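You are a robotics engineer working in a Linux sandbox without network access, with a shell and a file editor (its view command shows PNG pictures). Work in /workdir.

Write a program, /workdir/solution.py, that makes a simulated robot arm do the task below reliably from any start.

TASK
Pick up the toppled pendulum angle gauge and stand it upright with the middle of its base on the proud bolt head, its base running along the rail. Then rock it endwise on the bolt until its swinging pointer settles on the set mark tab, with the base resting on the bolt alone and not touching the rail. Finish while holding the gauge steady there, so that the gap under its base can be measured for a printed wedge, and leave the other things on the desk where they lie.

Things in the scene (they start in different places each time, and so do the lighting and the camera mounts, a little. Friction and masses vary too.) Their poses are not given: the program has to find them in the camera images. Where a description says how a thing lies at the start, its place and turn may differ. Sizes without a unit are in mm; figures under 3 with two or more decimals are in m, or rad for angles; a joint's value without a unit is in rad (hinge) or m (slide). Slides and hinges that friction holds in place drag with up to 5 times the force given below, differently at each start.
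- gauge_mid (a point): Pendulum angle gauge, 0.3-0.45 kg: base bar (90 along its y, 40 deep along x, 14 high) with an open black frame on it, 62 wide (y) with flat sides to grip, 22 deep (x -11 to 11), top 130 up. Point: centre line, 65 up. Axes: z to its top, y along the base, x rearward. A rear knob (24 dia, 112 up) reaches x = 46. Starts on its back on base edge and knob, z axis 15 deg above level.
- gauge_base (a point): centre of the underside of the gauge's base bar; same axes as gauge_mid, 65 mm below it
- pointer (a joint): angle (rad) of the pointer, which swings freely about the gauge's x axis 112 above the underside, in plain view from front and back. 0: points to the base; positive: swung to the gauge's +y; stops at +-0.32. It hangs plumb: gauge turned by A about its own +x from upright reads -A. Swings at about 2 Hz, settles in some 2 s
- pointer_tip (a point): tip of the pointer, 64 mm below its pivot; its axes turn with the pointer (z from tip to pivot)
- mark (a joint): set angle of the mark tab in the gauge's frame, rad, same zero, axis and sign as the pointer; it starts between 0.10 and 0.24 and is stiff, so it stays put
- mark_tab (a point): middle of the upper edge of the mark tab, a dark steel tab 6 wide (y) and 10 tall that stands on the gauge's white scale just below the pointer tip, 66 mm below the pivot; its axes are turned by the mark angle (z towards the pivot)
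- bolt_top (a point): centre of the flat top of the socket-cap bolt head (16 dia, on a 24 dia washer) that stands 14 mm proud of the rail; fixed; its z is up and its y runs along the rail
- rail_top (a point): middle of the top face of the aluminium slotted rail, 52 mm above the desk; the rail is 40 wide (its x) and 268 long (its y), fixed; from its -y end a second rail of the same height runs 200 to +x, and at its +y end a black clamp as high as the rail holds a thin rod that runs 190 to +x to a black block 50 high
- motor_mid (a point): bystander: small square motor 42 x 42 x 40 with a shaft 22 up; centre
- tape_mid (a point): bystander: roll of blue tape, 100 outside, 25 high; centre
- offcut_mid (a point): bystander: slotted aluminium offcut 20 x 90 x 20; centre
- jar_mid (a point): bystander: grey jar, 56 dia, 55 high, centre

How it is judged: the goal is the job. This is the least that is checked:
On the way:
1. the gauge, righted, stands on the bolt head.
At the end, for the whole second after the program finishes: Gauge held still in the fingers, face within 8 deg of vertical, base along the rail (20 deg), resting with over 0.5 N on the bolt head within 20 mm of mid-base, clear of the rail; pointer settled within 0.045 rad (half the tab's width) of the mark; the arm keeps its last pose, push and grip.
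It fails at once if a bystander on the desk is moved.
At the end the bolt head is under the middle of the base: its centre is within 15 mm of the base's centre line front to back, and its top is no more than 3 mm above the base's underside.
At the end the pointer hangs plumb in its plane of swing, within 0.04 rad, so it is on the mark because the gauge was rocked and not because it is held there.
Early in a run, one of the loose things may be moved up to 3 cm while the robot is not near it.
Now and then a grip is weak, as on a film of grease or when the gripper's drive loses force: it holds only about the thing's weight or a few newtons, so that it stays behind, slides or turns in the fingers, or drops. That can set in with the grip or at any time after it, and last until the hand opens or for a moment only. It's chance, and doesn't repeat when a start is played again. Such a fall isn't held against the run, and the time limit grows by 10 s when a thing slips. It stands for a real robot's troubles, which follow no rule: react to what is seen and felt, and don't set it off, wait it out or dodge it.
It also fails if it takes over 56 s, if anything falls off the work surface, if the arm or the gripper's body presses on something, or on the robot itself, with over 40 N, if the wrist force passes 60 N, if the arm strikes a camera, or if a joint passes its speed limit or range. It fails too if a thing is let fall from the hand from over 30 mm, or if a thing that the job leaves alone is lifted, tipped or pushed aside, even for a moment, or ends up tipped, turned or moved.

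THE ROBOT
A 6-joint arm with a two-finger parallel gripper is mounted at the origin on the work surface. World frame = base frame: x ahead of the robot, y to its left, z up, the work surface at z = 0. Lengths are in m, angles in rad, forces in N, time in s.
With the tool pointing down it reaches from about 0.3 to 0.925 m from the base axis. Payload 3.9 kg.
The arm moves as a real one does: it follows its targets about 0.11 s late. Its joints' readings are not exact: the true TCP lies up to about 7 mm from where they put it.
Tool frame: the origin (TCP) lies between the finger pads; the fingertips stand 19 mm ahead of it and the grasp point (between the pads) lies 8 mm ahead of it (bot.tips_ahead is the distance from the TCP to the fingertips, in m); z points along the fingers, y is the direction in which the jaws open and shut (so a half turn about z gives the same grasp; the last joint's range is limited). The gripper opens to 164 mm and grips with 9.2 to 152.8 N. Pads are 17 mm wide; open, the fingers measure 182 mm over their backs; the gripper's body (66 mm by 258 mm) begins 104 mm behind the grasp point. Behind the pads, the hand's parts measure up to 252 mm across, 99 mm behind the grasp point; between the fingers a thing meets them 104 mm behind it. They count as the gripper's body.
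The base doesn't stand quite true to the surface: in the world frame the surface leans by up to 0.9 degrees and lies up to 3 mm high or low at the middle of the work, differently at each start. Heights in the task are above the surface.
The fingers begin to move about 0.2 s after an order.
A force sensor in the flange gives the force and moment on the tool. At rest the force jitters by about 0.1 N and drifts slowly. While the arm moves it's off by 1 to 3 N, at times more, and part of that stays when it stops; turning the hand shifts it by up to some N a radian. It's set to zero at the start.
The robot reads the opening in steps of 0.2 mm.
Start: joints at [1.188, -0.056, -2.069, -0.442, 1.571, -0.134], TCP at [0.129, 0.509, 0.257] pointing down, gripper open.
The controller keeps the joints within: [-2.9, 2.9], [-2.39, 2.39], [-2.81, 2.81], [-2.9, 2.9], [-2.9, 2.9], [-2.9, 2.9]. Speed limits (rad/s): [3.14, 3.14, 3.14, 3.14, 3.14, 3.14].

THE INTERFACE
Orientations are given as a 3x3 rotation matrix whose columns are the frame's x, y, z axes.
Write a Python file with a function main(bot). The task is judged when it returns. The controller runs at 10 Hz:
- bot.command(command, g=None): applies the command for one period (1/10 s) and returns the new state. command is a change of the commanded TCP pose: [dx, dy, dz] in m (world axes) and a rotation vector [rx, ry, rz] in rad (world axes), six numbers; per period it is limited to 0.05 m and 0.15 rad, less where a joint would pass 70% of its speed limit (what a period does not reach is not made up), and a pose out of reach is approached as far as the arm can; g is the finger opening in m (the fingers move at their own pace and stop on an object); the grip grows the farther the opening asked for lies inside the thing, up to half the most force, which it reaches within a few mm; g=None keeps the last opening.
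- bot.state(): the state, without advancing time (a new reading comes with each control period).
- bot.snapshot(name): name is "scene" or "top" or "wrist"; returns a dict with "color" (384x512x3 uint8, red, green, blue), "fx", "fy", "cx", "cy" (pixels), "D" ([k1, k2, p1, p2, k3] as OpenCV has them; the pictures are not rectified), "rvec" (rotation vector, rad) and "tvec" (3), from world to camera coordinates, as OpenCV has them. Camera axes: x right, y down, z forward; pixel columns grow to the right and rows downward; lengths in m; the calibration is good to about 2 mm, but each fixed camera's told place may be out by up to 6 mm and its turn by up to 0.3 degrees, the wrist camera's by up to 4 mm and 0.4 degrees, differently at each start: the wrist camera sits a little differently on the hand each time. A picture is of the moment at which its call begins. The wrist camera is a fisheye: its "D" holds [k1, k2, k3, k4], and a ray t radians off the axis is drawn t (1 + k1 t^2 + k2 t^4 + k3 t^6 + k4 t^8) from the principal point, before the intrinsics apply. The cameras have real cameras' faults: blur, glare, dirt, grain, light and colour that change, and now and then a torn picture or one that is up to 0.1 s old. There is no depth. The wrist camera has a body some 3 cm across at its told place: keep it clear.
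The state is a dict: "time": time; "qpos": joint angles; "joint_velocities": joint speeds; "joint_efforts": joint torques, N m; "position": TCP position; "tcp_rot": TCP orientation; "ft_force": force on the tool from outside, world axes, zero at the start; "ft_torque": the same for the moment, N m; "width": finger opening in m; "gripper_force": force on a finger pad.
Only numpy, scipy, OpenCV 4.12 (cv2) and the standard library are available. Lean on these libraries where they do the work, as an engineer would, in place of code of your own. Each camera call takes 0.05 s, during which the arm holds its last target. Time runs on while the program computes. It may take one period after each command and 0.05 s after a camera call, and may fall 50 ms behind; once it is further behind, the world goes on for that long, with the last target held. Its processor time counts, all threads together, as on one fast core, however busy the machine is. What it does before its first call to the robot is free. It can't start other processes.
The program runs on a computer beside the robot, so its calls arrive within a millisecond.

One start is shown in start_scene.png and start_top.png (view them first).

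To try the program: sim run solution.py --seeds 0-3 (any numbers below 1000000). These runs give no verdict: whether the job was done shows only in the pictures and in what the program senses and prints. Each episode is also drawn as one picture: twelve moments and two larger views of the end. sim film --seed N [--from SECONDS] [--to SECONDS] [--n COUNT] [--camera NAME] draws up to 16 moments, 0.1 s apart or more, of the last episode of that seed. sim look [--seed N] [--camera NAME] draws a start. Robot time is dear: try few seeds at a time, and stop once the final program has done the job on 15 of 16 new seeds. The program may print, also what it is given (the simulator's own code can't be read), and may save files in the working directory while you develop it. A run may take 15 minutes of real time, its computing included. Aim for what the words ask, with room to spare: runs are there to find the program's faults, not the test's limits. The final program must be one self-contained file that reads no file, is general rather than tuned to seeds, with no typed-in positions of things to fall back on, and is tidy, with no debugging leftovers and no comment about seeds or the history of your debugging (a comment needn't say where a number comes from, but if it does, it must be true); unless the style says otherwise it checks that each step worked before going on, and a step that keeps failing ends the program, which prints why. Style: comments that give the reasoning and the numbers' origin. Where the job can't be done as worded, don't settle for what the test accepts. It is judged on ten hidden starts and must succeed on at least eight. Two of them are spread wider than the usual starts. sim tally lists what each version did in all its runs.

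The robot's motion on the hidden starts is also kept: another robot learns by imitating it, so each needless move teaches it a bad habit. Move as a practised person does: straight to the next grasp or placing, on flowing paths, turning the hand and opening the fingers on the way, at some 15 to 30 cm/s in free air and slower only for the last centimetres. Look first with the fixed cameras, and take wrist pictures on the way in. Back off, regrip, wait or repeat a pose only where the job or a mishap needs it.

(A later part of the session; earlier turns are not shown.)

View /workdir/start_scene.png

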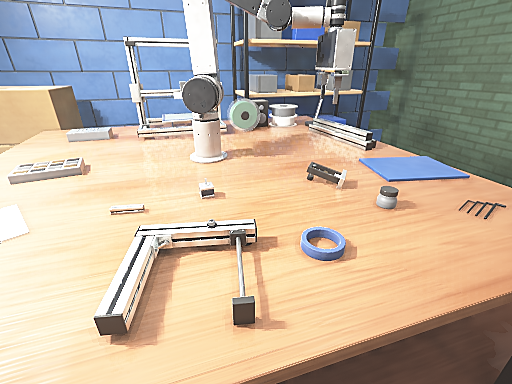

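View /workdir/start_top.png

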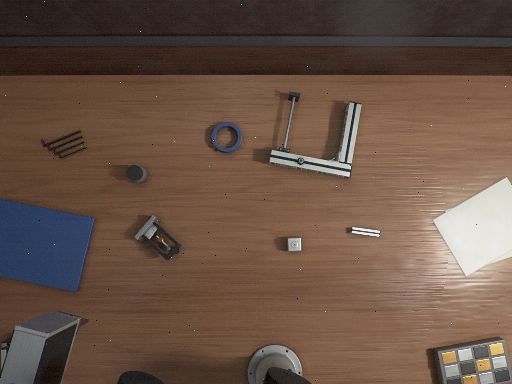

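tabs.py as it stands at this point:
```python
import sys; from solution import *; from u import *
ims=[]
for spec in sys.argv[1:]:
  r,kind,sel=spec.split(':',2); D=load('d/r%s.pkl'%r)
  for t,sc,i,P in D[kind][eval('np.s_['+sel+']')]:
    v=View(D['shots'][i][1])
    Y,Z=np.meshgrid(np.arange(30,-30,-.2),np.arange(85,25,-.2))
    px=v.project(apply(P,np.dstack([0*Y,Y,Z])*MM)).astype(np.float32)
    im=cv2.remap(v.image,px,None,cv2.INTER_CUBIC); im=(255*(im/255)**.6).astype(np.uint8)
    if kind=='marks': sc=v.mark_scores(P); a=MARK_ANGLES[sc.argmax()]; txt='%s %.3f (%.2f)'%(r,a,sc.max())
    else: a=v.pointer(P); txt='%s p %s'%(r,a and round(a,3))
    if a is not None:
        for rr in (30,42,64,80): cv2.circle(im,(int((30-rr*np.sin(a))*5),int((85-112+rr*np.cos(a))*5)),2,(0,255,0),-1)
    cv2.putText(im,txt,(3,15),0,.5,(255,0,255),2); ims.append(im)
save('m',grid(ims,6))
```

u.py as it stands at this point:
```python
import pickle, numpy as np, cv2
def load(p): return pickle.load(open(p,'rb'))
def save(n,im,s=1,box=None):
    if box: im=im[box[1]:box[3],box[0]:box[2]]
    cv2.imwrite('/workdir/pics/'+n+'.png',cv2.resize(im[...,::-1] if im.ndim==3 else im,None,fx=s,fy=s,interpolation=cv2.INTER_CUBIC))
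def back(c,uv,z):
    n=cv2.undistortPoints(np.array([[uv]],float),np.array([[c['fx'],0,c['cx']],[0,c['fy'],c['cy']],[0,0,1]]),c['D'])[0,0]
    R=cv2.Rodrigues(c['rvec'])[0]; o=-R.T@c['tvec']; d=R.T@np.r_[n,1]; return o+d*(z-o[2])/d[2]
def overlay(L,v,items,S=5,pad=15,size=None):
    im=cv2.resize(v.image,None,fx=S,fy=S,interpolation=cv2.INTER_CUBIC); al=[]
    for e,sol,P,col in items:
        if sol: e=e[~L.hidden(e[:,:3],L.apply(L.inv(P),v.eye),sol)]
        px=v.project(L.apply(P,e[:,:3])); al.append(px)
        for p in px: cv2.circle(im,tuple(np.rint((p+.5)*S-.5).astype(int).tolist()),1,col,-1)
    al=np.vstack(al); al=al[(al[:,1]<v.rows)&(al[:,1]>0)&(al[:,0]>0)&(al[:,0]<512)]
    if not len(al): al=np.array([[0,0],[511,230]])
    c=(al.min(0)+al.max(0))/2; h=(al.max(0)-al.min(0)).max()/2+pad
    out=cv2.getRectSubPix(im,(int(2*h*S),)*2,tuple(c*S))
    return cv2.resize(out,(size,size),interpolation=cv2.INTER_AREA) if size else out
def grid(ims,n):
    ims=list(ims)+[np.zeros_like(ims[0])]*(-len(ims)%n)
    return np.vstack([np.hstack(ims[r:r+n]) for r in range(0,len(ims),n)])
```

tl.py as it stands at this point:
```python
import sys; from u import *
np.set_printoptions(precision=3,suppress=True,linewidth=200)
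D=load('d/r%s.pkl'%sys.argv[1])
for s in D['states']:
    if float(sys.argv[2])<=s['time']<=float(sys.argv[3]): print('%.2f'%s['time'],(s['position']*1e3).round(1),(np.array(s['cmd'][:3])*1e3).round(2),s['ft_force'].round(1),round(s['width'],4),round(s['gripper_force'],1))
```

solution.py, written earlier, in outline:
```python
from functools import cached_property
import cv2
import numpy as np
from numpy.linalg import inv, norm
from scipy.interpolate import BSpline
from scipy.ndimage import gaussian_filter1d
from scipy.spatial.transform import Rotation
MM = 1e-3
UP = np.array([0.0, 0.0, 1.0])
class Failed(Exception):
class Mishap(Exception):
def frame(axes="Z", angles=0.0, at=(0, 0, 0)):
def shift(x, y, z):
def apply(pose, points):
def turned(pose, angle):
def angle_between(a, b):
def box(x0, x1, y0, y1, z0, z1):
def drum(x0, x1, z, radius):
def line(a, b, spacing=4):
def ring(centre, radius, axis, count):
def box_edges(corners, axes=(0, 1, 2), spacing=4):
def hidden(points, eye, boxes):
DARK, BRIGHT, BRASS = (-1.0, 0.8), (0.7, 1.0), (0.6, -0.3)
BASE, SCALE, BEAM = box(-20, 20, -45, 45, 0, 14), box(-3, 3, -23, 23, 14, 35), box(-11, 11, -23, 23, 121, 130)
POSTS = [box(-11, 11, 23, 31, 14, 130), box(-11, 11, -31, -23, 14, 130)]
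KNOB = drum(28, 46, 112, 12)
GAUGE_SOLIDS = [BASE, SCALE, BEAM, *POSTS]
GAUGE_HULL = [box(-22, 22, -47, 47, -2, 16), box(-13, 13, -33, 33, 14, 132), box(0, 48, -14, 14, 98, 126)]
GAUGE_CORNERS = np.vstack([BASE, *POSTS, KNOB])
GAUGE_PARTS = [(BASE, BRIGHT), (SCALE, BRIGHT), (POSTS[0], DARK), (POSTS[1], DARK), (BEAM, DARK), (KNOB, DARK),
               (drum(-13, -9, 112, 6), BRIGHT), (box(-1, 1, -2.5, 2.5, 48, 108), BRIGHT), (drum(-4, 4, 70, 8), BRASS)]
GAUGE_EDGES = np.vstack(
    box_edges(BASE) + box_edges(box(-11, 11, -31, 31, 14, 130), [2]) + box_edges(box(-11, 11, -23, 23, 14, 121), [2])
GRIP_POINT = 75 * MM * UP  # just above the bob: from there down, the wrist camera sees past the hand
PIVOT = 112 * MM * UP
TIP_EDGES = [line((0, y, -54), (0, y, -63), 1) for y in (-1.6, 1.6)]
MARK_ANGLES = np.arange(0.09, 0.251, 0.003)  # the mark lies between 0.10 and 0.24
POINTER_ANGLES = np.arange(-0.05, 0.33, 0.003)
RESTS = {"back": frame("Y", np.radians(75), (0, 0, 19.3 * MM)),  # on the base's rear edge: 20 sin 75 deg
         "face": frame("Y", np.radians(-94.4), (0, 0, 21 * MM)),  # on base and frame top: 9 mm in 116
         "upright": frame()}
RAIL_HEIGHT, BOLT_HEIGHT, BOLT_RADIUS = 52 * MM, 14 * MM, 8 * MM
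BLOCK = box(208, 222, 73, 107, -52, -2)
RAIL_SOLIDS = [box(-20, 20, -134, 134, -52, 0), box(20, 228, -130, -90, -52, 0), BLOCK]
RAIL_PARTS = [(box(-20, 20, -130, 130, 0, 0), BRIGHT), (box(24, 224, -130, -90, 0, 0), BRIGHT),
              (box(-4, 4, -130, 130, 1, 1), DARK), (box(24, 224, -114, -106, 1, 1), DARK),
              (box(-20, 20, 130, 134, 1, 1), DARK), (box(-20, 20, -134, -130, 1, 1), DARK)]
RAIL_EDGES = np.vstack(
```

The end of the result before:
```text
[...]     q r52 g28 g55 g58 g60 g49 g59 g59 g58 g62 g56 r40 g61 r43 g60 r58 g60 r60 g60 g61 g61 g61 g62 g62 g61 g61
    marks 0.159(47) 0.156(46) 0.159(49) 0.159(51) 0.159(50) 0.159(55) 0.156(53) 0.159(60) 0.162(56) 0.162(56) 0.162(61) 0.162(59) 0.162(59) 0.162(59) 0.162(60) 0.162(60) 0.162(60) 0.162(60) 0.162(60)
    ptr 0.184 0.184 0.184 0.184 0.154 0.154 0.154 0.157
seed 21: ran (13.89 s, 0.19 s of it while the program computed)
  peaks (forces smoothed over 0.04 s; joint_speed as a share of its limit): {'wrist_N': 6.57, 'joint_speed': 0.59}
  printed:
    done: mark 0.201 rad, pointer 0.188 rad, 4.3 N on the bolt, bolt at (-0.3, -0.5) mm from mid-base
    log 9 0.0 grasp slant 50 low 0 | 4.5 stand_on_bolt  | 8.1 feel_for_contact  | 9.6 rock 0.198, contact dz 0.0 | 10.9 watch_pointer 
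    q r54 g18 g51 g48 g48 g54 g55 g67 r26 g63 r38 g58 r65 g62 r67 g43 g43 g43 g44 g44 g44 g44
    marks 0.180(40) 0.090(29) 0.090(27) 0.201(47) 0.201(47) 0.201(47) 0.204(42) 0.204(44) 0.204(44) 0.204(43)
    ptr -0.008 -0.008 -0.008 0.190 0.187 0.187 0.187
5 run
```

```bash
cd /workdir; python3 tabs.py 7:ptr:0:2 7:ptr:-4: 5:ptr:0:2 5:ptr:-4: 9:ptr:0:2 9:ptr:-4: ; cp pics/m.png pics/m2.png; python3 - <<'E'
import solution as L; from solution import *; from u import *
ims=[]
for r in (7,5,9):
  D=load('d/r%d.pkl'%r)
  for k in (0,-1):
    t,a,i,P=D['ptr'][k]; v=View(D['shots'][i][1]); print(Rotation.from_matrix(P[:3,:3]).as_euler('ZYX').round(3),P[:3,3].round(4),apply(inv(P),v.eye).round(2))
    ims.append(overlay(L,v,[(GAUGE_EDGES,GAUGE_SOLIDS,P,(0,255,0))],S=7,pad=10,size=600))
save('m',grid(ims[::2]+ims[1::2],3))
E
```

View /workdir/pics/m2.png

View /workdir/pics/m.png

```text
[-0.245 -0.006  0.005] [ 0.6412 -0.1814  0.0695] [0.52 0.13 0.33]
[-0.243 -0.002 -0.245] [ 0.644  -0.1791  0.0707] [0.52 0.04 0.35]
[-0.275 -0.004 -0.002] [ 0.5966 -0.1482  0.0631] [0.57 0.16 0.33]
[-0.275 -0.001 -0.197] [ 0.5957 -0.1471  0.0639] [0.57 0.09 0.35]
[-0.201 -0.01   0.001] [ 0.5532 -0.0634  0.071 ] [0.64 0.04 0.31]
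[-0.204 -0.005 -0.187] [ 0.5498 -0.0613  0.0707] [ 0.64 -0.02  0.32]
```

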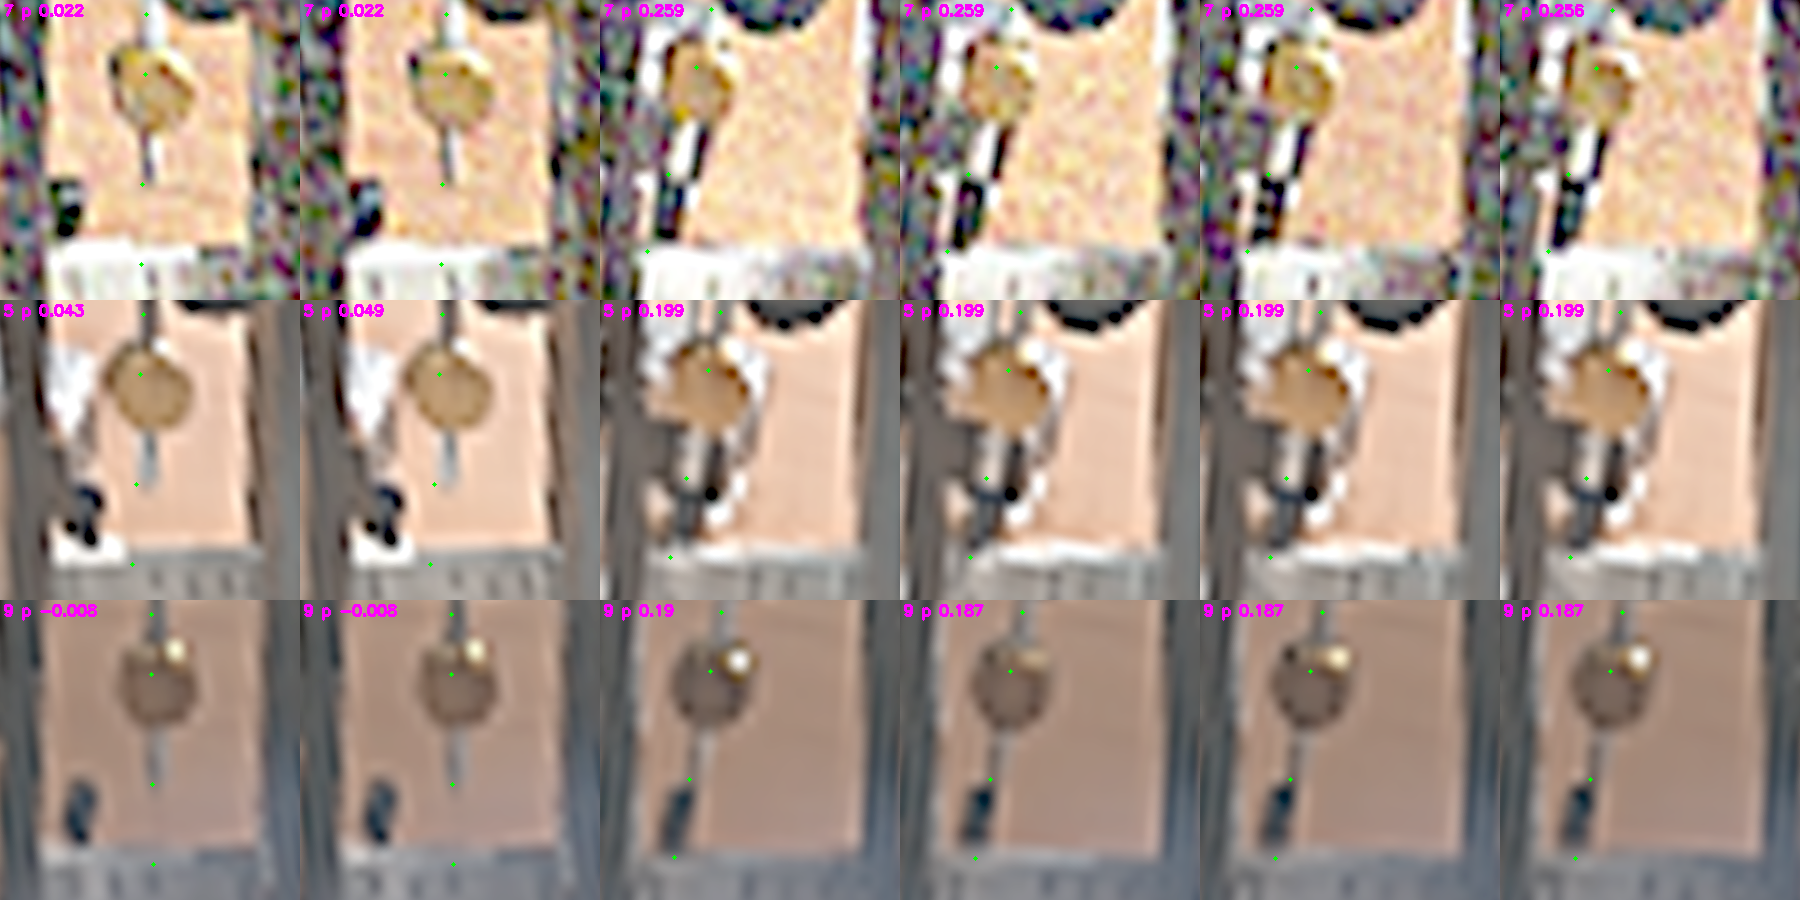

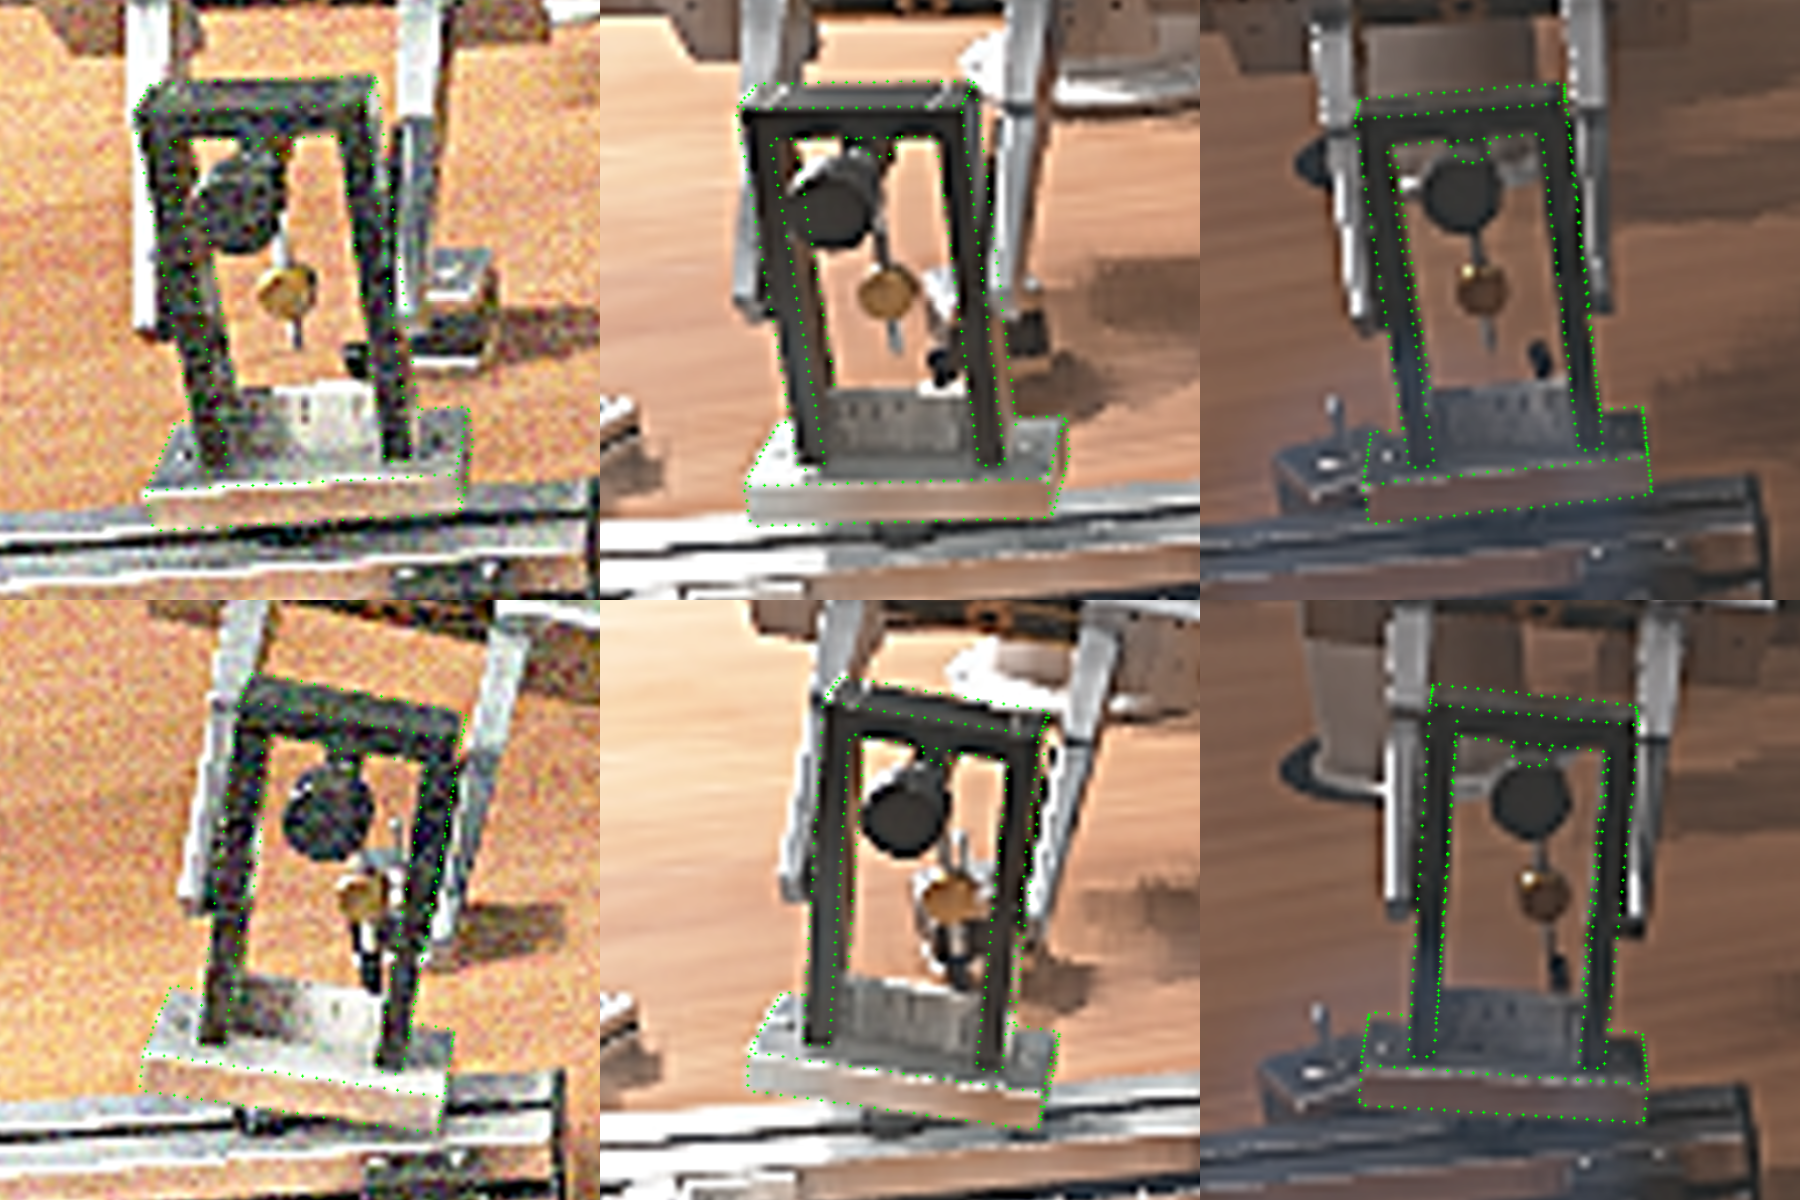

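```bash
cd /workdir; cat > t7.py <<'E'
from solution import *; from u import *
A=POINTER_ANGLES
def both(v,P,sides): return np.sqrt(np.prod([v.sweep(s,P,A) for s in sides],axis=0))
def bar(v,P,r0,r1,w,x=0):
    c,s=np.cos(A)[:,None],np.sin(A)[:,None]; rows=[]
    def col(y0,y1):
        y,r=(MM*a.ravel() for a in np.meshgrid(np.linspace(y0,y1,3),np.linspace(r0,r1,8)))
        p=PIVOT+np.stack(np.broadcast_arrays(x*MM,c*y+s*r,s*y-c*r),-1)
        l=np.log(cv2.remap(v.image,v.project(apply(P,p)).astype(np.float32),None,1).mean(1)+15); return np.column_stack([l.mean(1),2*(l[:,0]-l[:,2])])
    m=col(-w*.7,w*.7); d=np.sqrt(np.maximum(((col(-w-2.5,-w-.7)-m)*(col(w+.7,w+2.5)-m)).sum(1),0)); return d/(d+.5)
for r,ks in ((7,(0,1,2,3,4,6,8,-2,-1)),(5,(0,1,2,-2,-1)),(9,(0,1,-1)),(2,(0,)),(6,(0,-1)),(3,(0,-1)),(8,(0,-1))):
  D=load('d/r%d.pkl'%r)
  for k in ks:
    t,a,i,P=D['ptr'][k]; v=View(D['shots'][i][1]); sg=np.sign(apply(inv(P),v.eye)[0])
    b=ring((4*sg,0,-42),8,0,32); b0=ring((0,0,-42),8,0,32)
    S=dict(tip=both(v,P,TIP_EDGES),bob=both(v,P,[b[b[:,1]>.003],b[b[:,1]<-.003]]),tipbar=bar(v,P,56,63,1.6),bobbar=bar(v,P,40,47,8,2*sg),rod=bar(v,P,24,31,2.5))
    S['all']=S['tip']+S['bob']+S['tipbar']+S['bobbar']
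    print(r,k,a and round(a,3),' '.join('%s %.3f(%.0f/%.0f)'%(n,A[gaussian_filter1d(s,2).argmax()],100*s.max(),100*np.median(s)) for n,s in S.items()))
E
python3 t7.py; python3 tl.py 8 3.6 7.5
```

```text
7 0 0.022 tip 0.013(39/6) bob 0.052(40/15) tipbar -0.002(53/0) bobbar 0.013(59/0) rod -0.023(62/19) all 0.010(177/33)
7 1 0.022 tip 0.016(45/7) bob 0.049(32/16) tipbar -0.005(54/6) bobbar 0.004(55/0) rod -0.017(61/31) all 0.010(174/37)
7 2 0.025 tip 0.016(34/13) bob 0.043(36/18) tipbar -0.014(46/9) bobbar 0.010(59/0) rod -0.017(61/15) all 0.010(162/41)
7 3 None tip 0.133(54/28) bob 0.295(24/11) tipbar 0.232(63/11) bobbar 0.253(62/0) rod 0.103(55/19) all 0.235(186/65)
7 4 0.262 tip 0.133(58/27) bob 0.298(30/6) tipbar 0.235(64/10) bobbar 0.247(69/0) rod 0.088(57/0) all 0.241(199/62)
7 6 0.244 tip 0.133(58/28) bob 0.310(29/8) tipbar 0.235(67/20) bobbar 0.256(70/0) rod 0.100(48/0) all 0.238(201/88)
7 8 0.184 tip 0.133(59/32) bob 0.319(24/11) tipbar 0.232(66/13) bobbar 0.256(64/0) rod 0.037(60/39) all 0.238(193/70)
7 -2 0.259 tip 0.133(54/31) bob 0.289(28/8) tipbar 0.232(65/17) bobbar 0.256(74/0) rod 0.142(39/28) all 0.238(200/61)
7 -1 0.256 tip 0.130(52/30) bob 0.283(29/8) tipbar 0.232(67/19) bobbar 0.259(71/0) rod 0.040(46/0) all 0.238(204/59)
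5 0 0.043 tip 0.193(32/19) bob 0.043(44/17) tipbar 0.007(55/0) bobbar 0.328(63/0) rod 0.013(51/12) all 0.010(173/56)
5 1 0.049 tip 0.193(33/17) bob 0.043(44/18) tipbar 0.007(52/0) bobbar 0.328(63/0) rod 0.013(50/8) all 0.010(167/56)
5 2 0.046 tip 0.193(33/17) bob 0.043(44/17) tipbar 0.007(52/0) bobbar 0.328(63/0) rod 0.013(50/8) all 0.010(167/55)
5 -2 0.199 tip 0.193(47/31) bob 0.223(32/10) tipbar 0.118(62/0) bobbar 0.211(74/0) rod 0.277(17/0) all 0.196(204/61)
5 -1 0.199 tip 0.193(47/31) bob 0.220(32/10) tipbar 0.121(62/0) bobbar 0.211(74/0) rod 0.274(15/0) all 0.199(205/60)
9 0 -0.008 tip 0.328(33/5) bob -0.017(49/14) tipbar -0.023(42/2) bobbar -0.032(49/0) rod -0.050(49/0) all -0.020(154/32)
9 1 -0.008 tip 0.328(33/6) bob -0.014(48/14) tipbar -0.023(42/0) bobbar -0.032(50/0) rod -0.050(49/0) all -0.020(153/33)
9 -1 0.187 tip 0.328(23/13) bob 0.181(40/22) tipbar 0.178(39/0) bobbar 0.175(47/0) rod 0.163(44/0) all 0.181(142/46)
2 0 0.247 tip 0.328(25/1) bob 0.238(50/17) tipbar 0.241(44/0) bobbar 0.241(59/0) rod 0.238(46/0) all 0.244(159/28)
6 0 0.16 tip 0.163(68/2) bob 0.157(40/5) tipbar 0.163(65/0) bobbar 0.169(79/0) rod -0.050(0/0) all 0.163(250/10)
6 -1 0.181 tip 0.181(68/1) bob 0.184(37/5) tipbar 0.181(65/0) bobbar 0.178(79/0) rod -0.050(0/0) all 0.181(249/14)
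3 0 0.145 tip 0.145(26/2) bob 0.139(35/9) tipbar 0.133(60/0) bobbar 0.142(79/0) rod -0.017(3/0) all 0.142(196/12)
3 -1 0.118 tip 0.118(20/3) bob 0.124(33/11) tipbar 0.115(60/3) bobbar 0.118(79/0) rod -0.050(0/0) all 0.118(191/21)
8 0 0.184 tip 0.187(59/0) bob 0.184(38/5) tipbar 0.184(69/0) bobbar 0.184(82/0) rod -0.050(0/0) all 0.184(248/9)
8 -1 0.157 tip 0.157(55/1) bob 0.154(44/7) tipbar 0.157(66/1) bobbar 0.154(80/0) rod -0.050(0/0) all 0.157(245/17)
3.68 [457.9 202.6  40.2] [0. 0. 0.] [ 1.9 -0.5  0.9] 0.0861 0.0
3.78 [458.  202.7  40.2] [0. 0. 0.] [ 1.8 -0.7  1.1] 0.0768 0.0
3.88 [457.9 202.9  40.1] [0. 0. 0.] [ 1.8 -2.3  1.4] 0.0626 2.0
3.98 [457.9 203.   40.1] [0. 0. 0.] [ 1.8 -1.6  1.7] 0.0616 76.4
4.08 [457.9 203.1  40.4] [ 0.   -0.    2.63] [ 1.9 -0.5 -2.1] 0.0618 32.1
4.18 [457.9 203.2  43.1] [0.   0.   6.29] [ 2.  -0.7 -1.3] 0.062 9.4
4.28 [458.3 203.3  50.3] [ 0.    0.   12.78] [ 2.1 -0.4 -1.9] 0.062 9.2
4.38 [458.2 203.2  63. ] [ 0.   0.  18.7] [ 2.6 -0.1 -1.3] 0.0618 9.2
4.53 [458.5 203.4  84.1] [ 3.22  0.71 24.23] [ 1.  -0.7 -2.7] 0.0463 0.0
4.63 [460.9 204.2 100.9] [0. 0. 0.] [2.4 0.3 4.6] 0.0452 0.0
4.73 [461.2 204.3 104.9] [0. 0. 0.] [ 1.6 -0.5  0.9] 0.045 0.0
4.83 [460.8 204.1 104.4] [0. 0. 0.] [ 1.8 -0.8  0.1] 0.045 0.0
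4.93 [460.7 204.  104.3] [0. 0. 0.] [ 1.6 -0.7  0.1] 0.0541 0.0
5.03 [460.8 204.  104.3] [0. 0. 0.] [ 1.7 -0.4  0.2] 0.0685 0.0
5.13 [460.9 204.  104.3] [0. 0. 0.] [ 1.5 -0.5  0.2] 0.0822 0.0
5.23 [461.6 204.2 104.3] [-0.25 -0.06 -3.64] [ 2.  -0.2  1.2] 0.0854 0.0
5.38 [461.5 204.1 100.9] [-1.51 -0.54 -5.31] [2.  0.1 1.3] 0.0861 0.0
5.48 [460.9 203.7  95.4] [ -0.72  -0.17 -10.42] [ 2.  -0.2  2.7] 0.0861 0.0
5.63 [459.6 203.4  83.9] [ -0.46  -0.25 -11.13] [ 2.3 -0.2  1.8] 0.0861 0.0
5.73 [459.5 203.3  74.7] [-0.65 -0.16 -9.44] [2.1 0.  1.1] 0.0861 0.0
5.83 [458.7 203.   65.1] [-0.55 -0.13 -8.05] [1.3 0.1 0.4] 0.0861 0.0
5.93 [458.  202.8  56.9] [-0.47 -0.11 -6.86] [ 1.6 -0.7  1.1] 0.0861 0.0
6.03 [457.4 202.6  50.1] [-0.35 -0.08 -5.04] [2.2 0.1 1.2] 0.0861 0.0
6.13 [456.4 202.4  44.8] [-0.24 -0.06 -3.49] [ 1.6 -0.3  1.2] 0.0861 0.0
6.23 [455.7 202.2  41.6] [-0.   -0.   -0.04] [ 1.4 -0.5  0.6] 0.0861 0.0
6.33 [455.7 202.3  41.1] [0. 0. 0.] [ 1.9 -0.3  1.3] 0.0861 0.0
6.43 [455.9 202.3  41.4] [0. 0. 0.] [ 1.6 -0.5  1.3] 0.0861 0.0
6.53 [456.  202.3  41.4] [0. 0. 0.] [ 1.7 -0.5  1.2] 0.0768 0.0
6.63 [456.  202.3  41.4] [0. 0. 0.] [ 1.8 -0.4  1.3] 0.0626 0.0
6.73 [456.  202.2  41.4] [0. 0. 0.] [ 1.6 -0.7  1.9] 0.0616 76.4
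6.83 [456.  202.2  41.6] [0.   0.   2.72] [ 1.6 -0.5 -2.4] 0.0616 76.4
6.93 [456.1 202.2  44.1] [0.   0.   6.47] [ 2.4 -0.6 -4.2] 0.0616 76.4
7.03 [456.1 202.2  51.3] [-0.   -0.   13.16] [ 1.4 -0.5 -4.7] 0.0616 76.4
7.18 [456.7 202.2  66.8] [ 1.94 -0.42 22.32] [ 0.8 -0.7 -6. ] 0.0616 76.4
7.28 [458.1 201.9  86.5] [ 0.   -0.   26.58] [ 2.2  0.4 -4.6] 0.0616 76.4
7.38 [458.7 202.  111.5] [ 0.05 -0.13 18.31] [ 3.   0.2 -0. ] 0.0616 76.4
7.48 [458.2 201.  129.6] [ 2.15 -6.16 11.7 ] [ 1.9  1.5 -0.5] 0.0618 41.9
```

```bash
cd /workdir; python3 tl.py 8 7.3 17.5 | awk 'NR<45 || NR%2==0'
```

```text
7.38 [458.7 202.  111.5] [ 0.05 -0.13 18.31] [ 3.   0.2 -0. ] 0.0616 76.4
7.48 [458.2 201.  129.6] [ 2.15 -6.16 11.7 ] [ 1.9  1.5 -0.5] 0.0618 41.9
7.58 [459.9 194.8 141. ] [  3.79 -10.89   8.25] [ 0.9  0.7 -2.8] 0.0616 76.4
7.68 [463.5 184.3 149.2] [  4.41 -12.68   6.24] [ 1.3  0.4 -3.3] 0.0616 76.4
7.78 [467.9 171.8 155.5] [  4.96 -14.24   5.26] [ 1.9  0.5 -2.8] 0.0616 76.4
7.88 [472.8 157.7 160.6] [  5.32 -15.29   4.52] [ 3.   0.2 -3.8] 0.0616 76.4
7.98 [478.  142.6 165.2] [  5.34 -15.34   3.78] [ 1.7 -0.1 -2.9] 0.0616 76.4
8.08 [483.3 127.3 169. ] [  5.34 -15.34   3.25] [ 2.2  0.4 -3. ] 0.0616 76.4
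8.18 [488.6 111.5 172.4] [  5.34 -15.34   2.86] [ 2.2 -1.  -2.8] 0.0616 76.4
8.28 [493.9  96.2 175.3] [  5.34 -15.34   2.55] [ 2.3 -1.  -2.5] 0.0616 76.4
8.38 [499.2  80.9 177.9] [  5.34 -15.34   2.29] [ 2.4 -1.8 -4.9] 0.0616 76.4
8.48 [504.6  65.6 180.8] [  5.34 -15.34   2.07] [ 1.1 -1.  -3.7] 0.0616 76.4
8.63 [510.3  48.2 183.3] [  3.65 -15.11   0.6 ] [ 0.9 -0.6 -2.7] 0.0616 76.4
8.73 [513.5  34.9 183.7] [  3.76 -15.12   0.5 ] [ 2.1 -0.5 -3.5] 0.0616 76.4
8.83 [517.4  20.1 184.4] [  5.34 -15.34   1.6 ] [ 1.3 -0.3 -3.4] 0.0616 76.4
8.93 [522.5   4.9 185.7] [  5.34 -15.34   1.48] [ 0.7 -2.5 -2.7] 0.0616 76.4
9.03 [527.9 -10.5 187.3] [  5.34 -15.34   1.37] [ 2.1 -3.8 -3.7] 0.0616 76.4
9.13 [533.3 -25.9 188.6] [  5.34 -15.34   1.3 ] [ 1.8 -2.8 -3.1] 0.0616 76.4
9.23 [538.5 -41.2 189.9] [  5.34 -15.34   1.25] [ 2.  -2.  -2.7] 0.0616 76.4
9.33 [543.5 -56.4 190.8] [  5.34 -15.34   1.2 ] [ 1.  -2.2 -4.5] 0.0616 76.4
9.43 [549.9 -72.2 193.1] [  5.34 -15.34   1.15] [ 0.8 -3.5 -2.2] 0.0616 76.4
9.53 [555.4 -87.7 194.3] [  5.34 -15.34   1.09] [ 0.7 -3.7 -3.5] 0.0616 76.4
9.63 [ 560.8 -103.1  195.3] [  5.34 -15.34   1.02] [ 0.1 -3.2 -4.3] 0.0616 76.4
9.73 [ 566.2 -118.5  196.2] [  5.34 -15.34   0.93] [-0.2 -2.  -3.2] 0.0616 76.4
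9.83 [ 571.7 -134.   197.1] [  5.34 -15.34   0.84] [ 0.5 -3.7 -3.5] 0.0616 76.4
9.93 [ 577.2 -149.5  197.8] [  5.34 -15.32   0.71] [ 0.7 -2.8 -3.5] 0.0616 76.4
10.03 [ 582.5 -164.7  198.5] [  4.87 -13.99   0.52] [-1.4 -2.5 -3.5] 0.0616 76.4
10.13 [ 587.3 -178.7  198.9] [  4.4  -12.64   0.33] [-0.7 -2.1 -3.9] 0.0616 76.4
10.23 [ 591.7 -191.5  199.3] [  4.15 -11.93   0.15] [-0.1 -2.5 -3.3] 0.0616 76.4
10.38 [ 596.5 -204.6  198.6] [  5.74 -12.75  -3.92] [-0.9 -1.  -3.2] 0.0616 76.4
10.48 [ 601.4 -216.7  196.4] [  4.67 -12.24  -1.55] [-0.2 -2.4 -4.4] 0.0616 76.4
10.58 [ 606.2 -229.   194.7] [  4.29 -12.33  -0.89] [ 1.  -2.1 -3.5] 0.0616 76.4
10.73 [ 610.2 -241.7  191.7] [  5.37 -10.55  -2.21] [-1.5 -0.9 -4. ] 0.0616 76.4
10.83 [ 614.5 -250.8  190.1] [ 2.61 -7.5  -4.06] [-0.2 -2.  -2.7] 0.0616 76.4
10.93 [ 616.9 -257.1  185.9] [ 0.1 -0.3 -7.3] [-0.4 -2.  -3.1] 0.0616 76.4
11.08 [ 617.7 -258.3  178. ] [ 1.04  0.35 -6.97] [-0.3 -1.6 -3. ] 0.0616 76.4
11.18 [ 618.8 -258.1  172.7] [ 0.    0.   -6.48] [ 0.1 -2.  -3.4] 0.0616 76.4
11.28 [ 619.1 -257.9  166.2] [ 0.    0.   -5.51] [-0.1 -2.6 -3.9] 0.0616 76.4
11.43 [ 619.3 -257.8  159.8] [ 0.48 -0.15 -4.6 ] [-0.6 -2.5 -4. ] 0.0616 76.4
11.53 [ 619.8 -258.   156.3] [ 0.  0. -4.] [ 0.2 -2.1 -2.9] 0.0616 76.4
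11.63 [ 619.8 -257.9  151.9] [ 0.   0.  -3.4] [-0.7 -2.8 -4.1] 0.0616 76.4
11.73 [ 619.8 -257.9  148.6] [ 0.    0.   -2.58] [-0.3 -2.6 -3.7] 0.0616 76.4
11.83 [ 619.8 -257.9  146. ] [ 0.    0.   -1.81] [ 0.  -2.5 -4. ] 0.0616 76.4
11.93 [ 619.8 -257.9  144.4] [ 0.    0.   -0.26] [-0.3 -1.9 -3.7] 0.0616 76.4
12.13 [ 619.8 -257.9  143.6] [ 0.   0.  -0.5] [-0.1 -2.1 -3.5] 0.0616 76.4
12.33 [ 619.8 -257.9  142.5] [ 0.   0.  -0.5] [-0.  -2.1 -3.1] 0.0616 76.4
12.53 [ 619.8 -257.9  141.5] [ 0.   0.  -0.5] [-0.5 -2.  -3.6] 0.0616 76.4
12.73 [ 619.8 -257.9  140.5] [ 0.   0.  -0.5] [-0.4 -2.1 -3.4] 0.0616 76.4
12.93 [ 619.8 -257.9  139.5] [ 0.   0.  -0.5] [-0.4 -2.2 -3.6] 0.0616 76.4
13.13 [ 619.8 -257.9  138.5] [ 0.   0.  -0.5] [-0.1 -2.4 -3.7] 0.0616 76.4
13.33 [ 620.  -258.1  138.3] [ 0.    0.   -0.03] [-1.2 -1.5  1.8] 0.0616 76.4
13.53 [ 620.1 -258.1  138.3] [0.   0.   0.04] [-1.7 -1.6  3.4] 0.0616 76.4
13.73 [ 620.2 -257.8  138.3] [0.04 0.63 0.14] [-2.2 -1.8  3.7] 0.0616 76.4
13.93 [ 620.4 -256.3  138.3] [0.09 1.31 0.12] [-1.  -2.8  1.9] 0.0616 76.4
14.13 [ 620.3 -253.3  138.2] [0.12 1.64 0.05] [ 0.4 -3.5  1.1] 0.0616 76.4
14.33 [ 620.4 -249.8  137.9] [ 0.11  1.53 -0.02] [-0.1 -3.2 -0.5] 0.0616 76.4
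14.53 [ 620.5 -246.9  137.7] [ 0.07  1.01 -0.09] [ 0.  -2.7 -2. ] 0.0616 76.4
14.73 [ 620.6 -245.4  137.5] [ 0.02  0.22 -0.09] [-0.4 -1.9 -2.7] 0.0616 76.4
14.98 [ 620.6 -245.2  137.5] [ 0.    0.   -0.09] [-0.2 -1.9 -3.4] 0.0616 76.4
15.28 [ 620.6 -245.2  137.5] [ 0.    0.   -0.09] [-0.1 -1.8 -2.8] 0.0616 76.4
15.53 [ 620.6 -245.1  137.3] [-0.03 -0.5  -0.05] [-0.4 -2.2  0.4] 0.0616 76.4
15.73 [ 620.7 -246.   137.4] [-0.03 -0.5   0.06] [-1.5 -1.4  2.8] 0.0616 76.4
15.93 [ 620.7 -246.8  137.5] [0.   0.   0.04] [-1.6 -0.2  2.5] 0.0616 76.4
16.23 [ 620.6 -247.   137.5] [0.   0.   0.03] [-1.2 -0.2  2. ] 0.0616 76.4
```

```bash
cd /workdir; python3 - <<'E'
import solution as L; from solution import *; from u import *
ims=[]
for r in (8,6,3):
  D=load('d/r%d.pkl'%r); N=D['notes']; ks=[k for k,n in enumerate(N) if n[0]=='rail']
  top=View(D['shots'][0][1]); by=bolt_along_rail(top,N[0][2])
  for k in ks[-3:]:
    v=View(D['shots'][N[k][3]][1]); P=N[k][2]; G=N[k-1][2]
    print(r,by,(apply(P,[0,by,.014])*1e3).round(1),(G[:3,3]*1e3).round(1),Rotation.from_matrix(G[:3,:3]).as_euler('ZYX').round(3))
    if k!=ks[-3]:
      e=np.vstack([BOLT_EDGES+[0,by,0,0,0,0]]); ims.append(overlay(L,v,[(e,None,P,(255,0,0)),(GAUGE_EDGES[:140],GAUGE_SOLIDS,G,(0,255,0))],S=5,pad=5,size=560))
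save('m',grid(ims[::2]+ims[1::2],3))
E
python3 tl.py 6 9 13 | cut -c1-90;
```

View /workdir/pics/m.png

```text
8 -0.009000000000000001 [ 624.7 -258.8   58.7] [ 607.  -229.2  114.9] [ 0.154  0.065 -0.003]
8 -0.009000000000000001 [ 624.2 -258.8   60. ] [ 622.4 -257.7  106.3] [-0.067 -0.005 -0.001]
8 -0.009000000000000001 [ 624.1 -259.4   60.1] [ 624.3 -258.5   86.7] [-0.075 -0.008  0.001]
6 -0.007 [ 484.8 -101.9   64. ] [513.2 -63.2 121.3] [-2.755e+00  1.440e-01  1.000e-03]
6 -0.007 [ 483.3 -102.2   63.8] [490.4 -96.3 113.4] [-2.91   0.009  0.004]
6 -0.007 [ 483.8 -102.3   63.7] [ 484.4 -101.2   91.4] [-2.917e+00 -1.000e-03  2.000e-03]
3 0.017 [545.8 -68.4  64.9] [561.6 -41.8 121.9] [-2.931  0.142 -0.003]
3 0.017 [544.3 -67.8  63.8] [547.1 -67.3 109.8] [ 3.097e+00  8.000e-03 -1.000e-03]
3 0.017 [544.8 -67.8  64.3] [545.2 -67.5  88.1] [ 3.081e+00 -6.000e-03 -2.000e-03]
9.09 [ 487.1 -103.5  142. ] [ 0.   0.  -0.5] [-1.2  0.3 -2. ] 0.0614 76.3
9.19 [ 487.1 -103.5  141.5] [ 0.   0.  -0.5] [-1.1  0.3 -1.6] 0.0614 76.3
9.29 [ 487.2 -103.5  141.2] [ 0.   0.  -0.5] [-2.   1.7  4.8] 0.0614 76.3
9.39 [ 487.3 -103.5  141.1] [0.   0.   0.05] [-2.7  2.6 10. ] 0.0614 76.2
9.49 [ 487.3 -103.5  141.1] [0.   0.   0.16] [-2.8  2.7 10.1] 0.0614 76.2
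9.59 [ 487.3 -103.5  141.1] [0.   0.   0.17] [-2.7  2.5 10.1] 0.0614 76.2
9.69 [ 487.3 -103.5  141.1] [ 0.05 -0.23  0.18] [-2.3  2.5 10.4] 0.0614 76.2
9.79 [ 487.2 -103.8  141.1] [ 0.15 -0.68  0.22] [-1.6  1.5  8.3] 0.0614 76.3
9.89 [ 487.3 -104.4  141.2] [ 0.24 -1.08  0.19] [-0.8  1.1  4.6] 0.0614 76.3
9.99 [ 487.5 -105.5  141.2] [ 0.32 -1.4   0.1 ] [-0.6  0.8  1.4] 0.0614 76.3
10.09 [ 487.8 -106.9  141.3] [ 0.37 -1.64  0.01] [0.  0.9 1.4] 0.0614 76.3
10.19 [ 488.2 -108.5  141.4] [ 0.4  -1.76 -0.03] [-0.2  1.7  2. ] 0.0614 76.3
10.29 [ 488.6 -110.3  141.4] [ 0.4  -1.76 -0.05] [-0.1  0.8  1.9] 0.0614 76.3
10.39 [ 489.  -112.1  141.4] [ 0.37 -1.64 -0.08] [-0.9  0.9  2.2] 0.0614 76.3
10.49 [ 489.4 -113.7  141.4] [ 0.32 -1.4  -0.1 ] [-0.6  0.9  2.7] 0.0614 76.3
10.59 [ 489.7 -115.1  141.4] [ 0.24 -1.07 -0.09] [-0.7  0.8  3. ] 0.0614 76.3
10.69 [ 490.  -116.2  141.3] [ 0.15 -0.68 -0.07] [-1.   0.3  3.5] 0.0614 76.3
10.79 [ 490.2 -116.8  141.2] [ 0.05 -0.23 -0.  ] [-0.9  0.5  4.2] 0.0614 76.3
10.89 [ 490.2 -117.1  141.2] [0.   0.   0.04] [-0.7  0.5  3.8] 0.0614 76.3
11.04 [ 490.2 -117.1  141.2] [0.   0.   0.03] [-0.7  0.   3.3] 0.0614 76.3
11.19 [ 490.2 -117.1  141.3] [0. 0. 0.] [-0.6  0.   3.2] 0.0614 76.3
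11.34 [ 490.2 -117.1  141.3] [0. 0. 0.] [-0.7 -0.3  3. ] 0.0614 76.3
11.49 [ 490.2 -117.1  141.3] [ 0.03 -0.13 -0.01] [-0.4 -0.5  3. ] 0.0614 76.3
11.59 [ 490.3 -117.2  141.2] [ 0.08 -0.34 -0.04] [-0.7 -0.6  3.2] 0.0614 76.3
11.69 [ 490.4 -117.6  141.2] [ 0.09 -0.42 -0.05] [-0.8 -0.7  3.2] 0.0614 76.3
11.79 [ 490.4 -117.9  141.2] [ 0.08 -0.34 -0.04] [-0.7 -0.6  3.7] 0.0614 76.3
11.89 [ 490.5 -118.2  141.1] [ 0.03 -0.13  0.01] [-0.6 -0.7  4.2] 0.0614 76.3
11.99 [ 490.5 -118.4  141.1] [0.   0.   0.04] [-0.4 -1.   4.1] 0.0614 76.3
12.14 [ 490.5 -118.4  141.1] [0.   0.   0.03] [-0.7 -0.9  3.4] 0.0614 76.3
12.29 [ 490.5 -118.4  141.2] [0.   0.   0.02] [-0.4 -0.9  3.4] 0.0614 76.3
12.44 [ 490.5 -118.4  141.2] [0.   0.   0.02] [-0.3 -1.1  3.1] 0.0614 76.3
```

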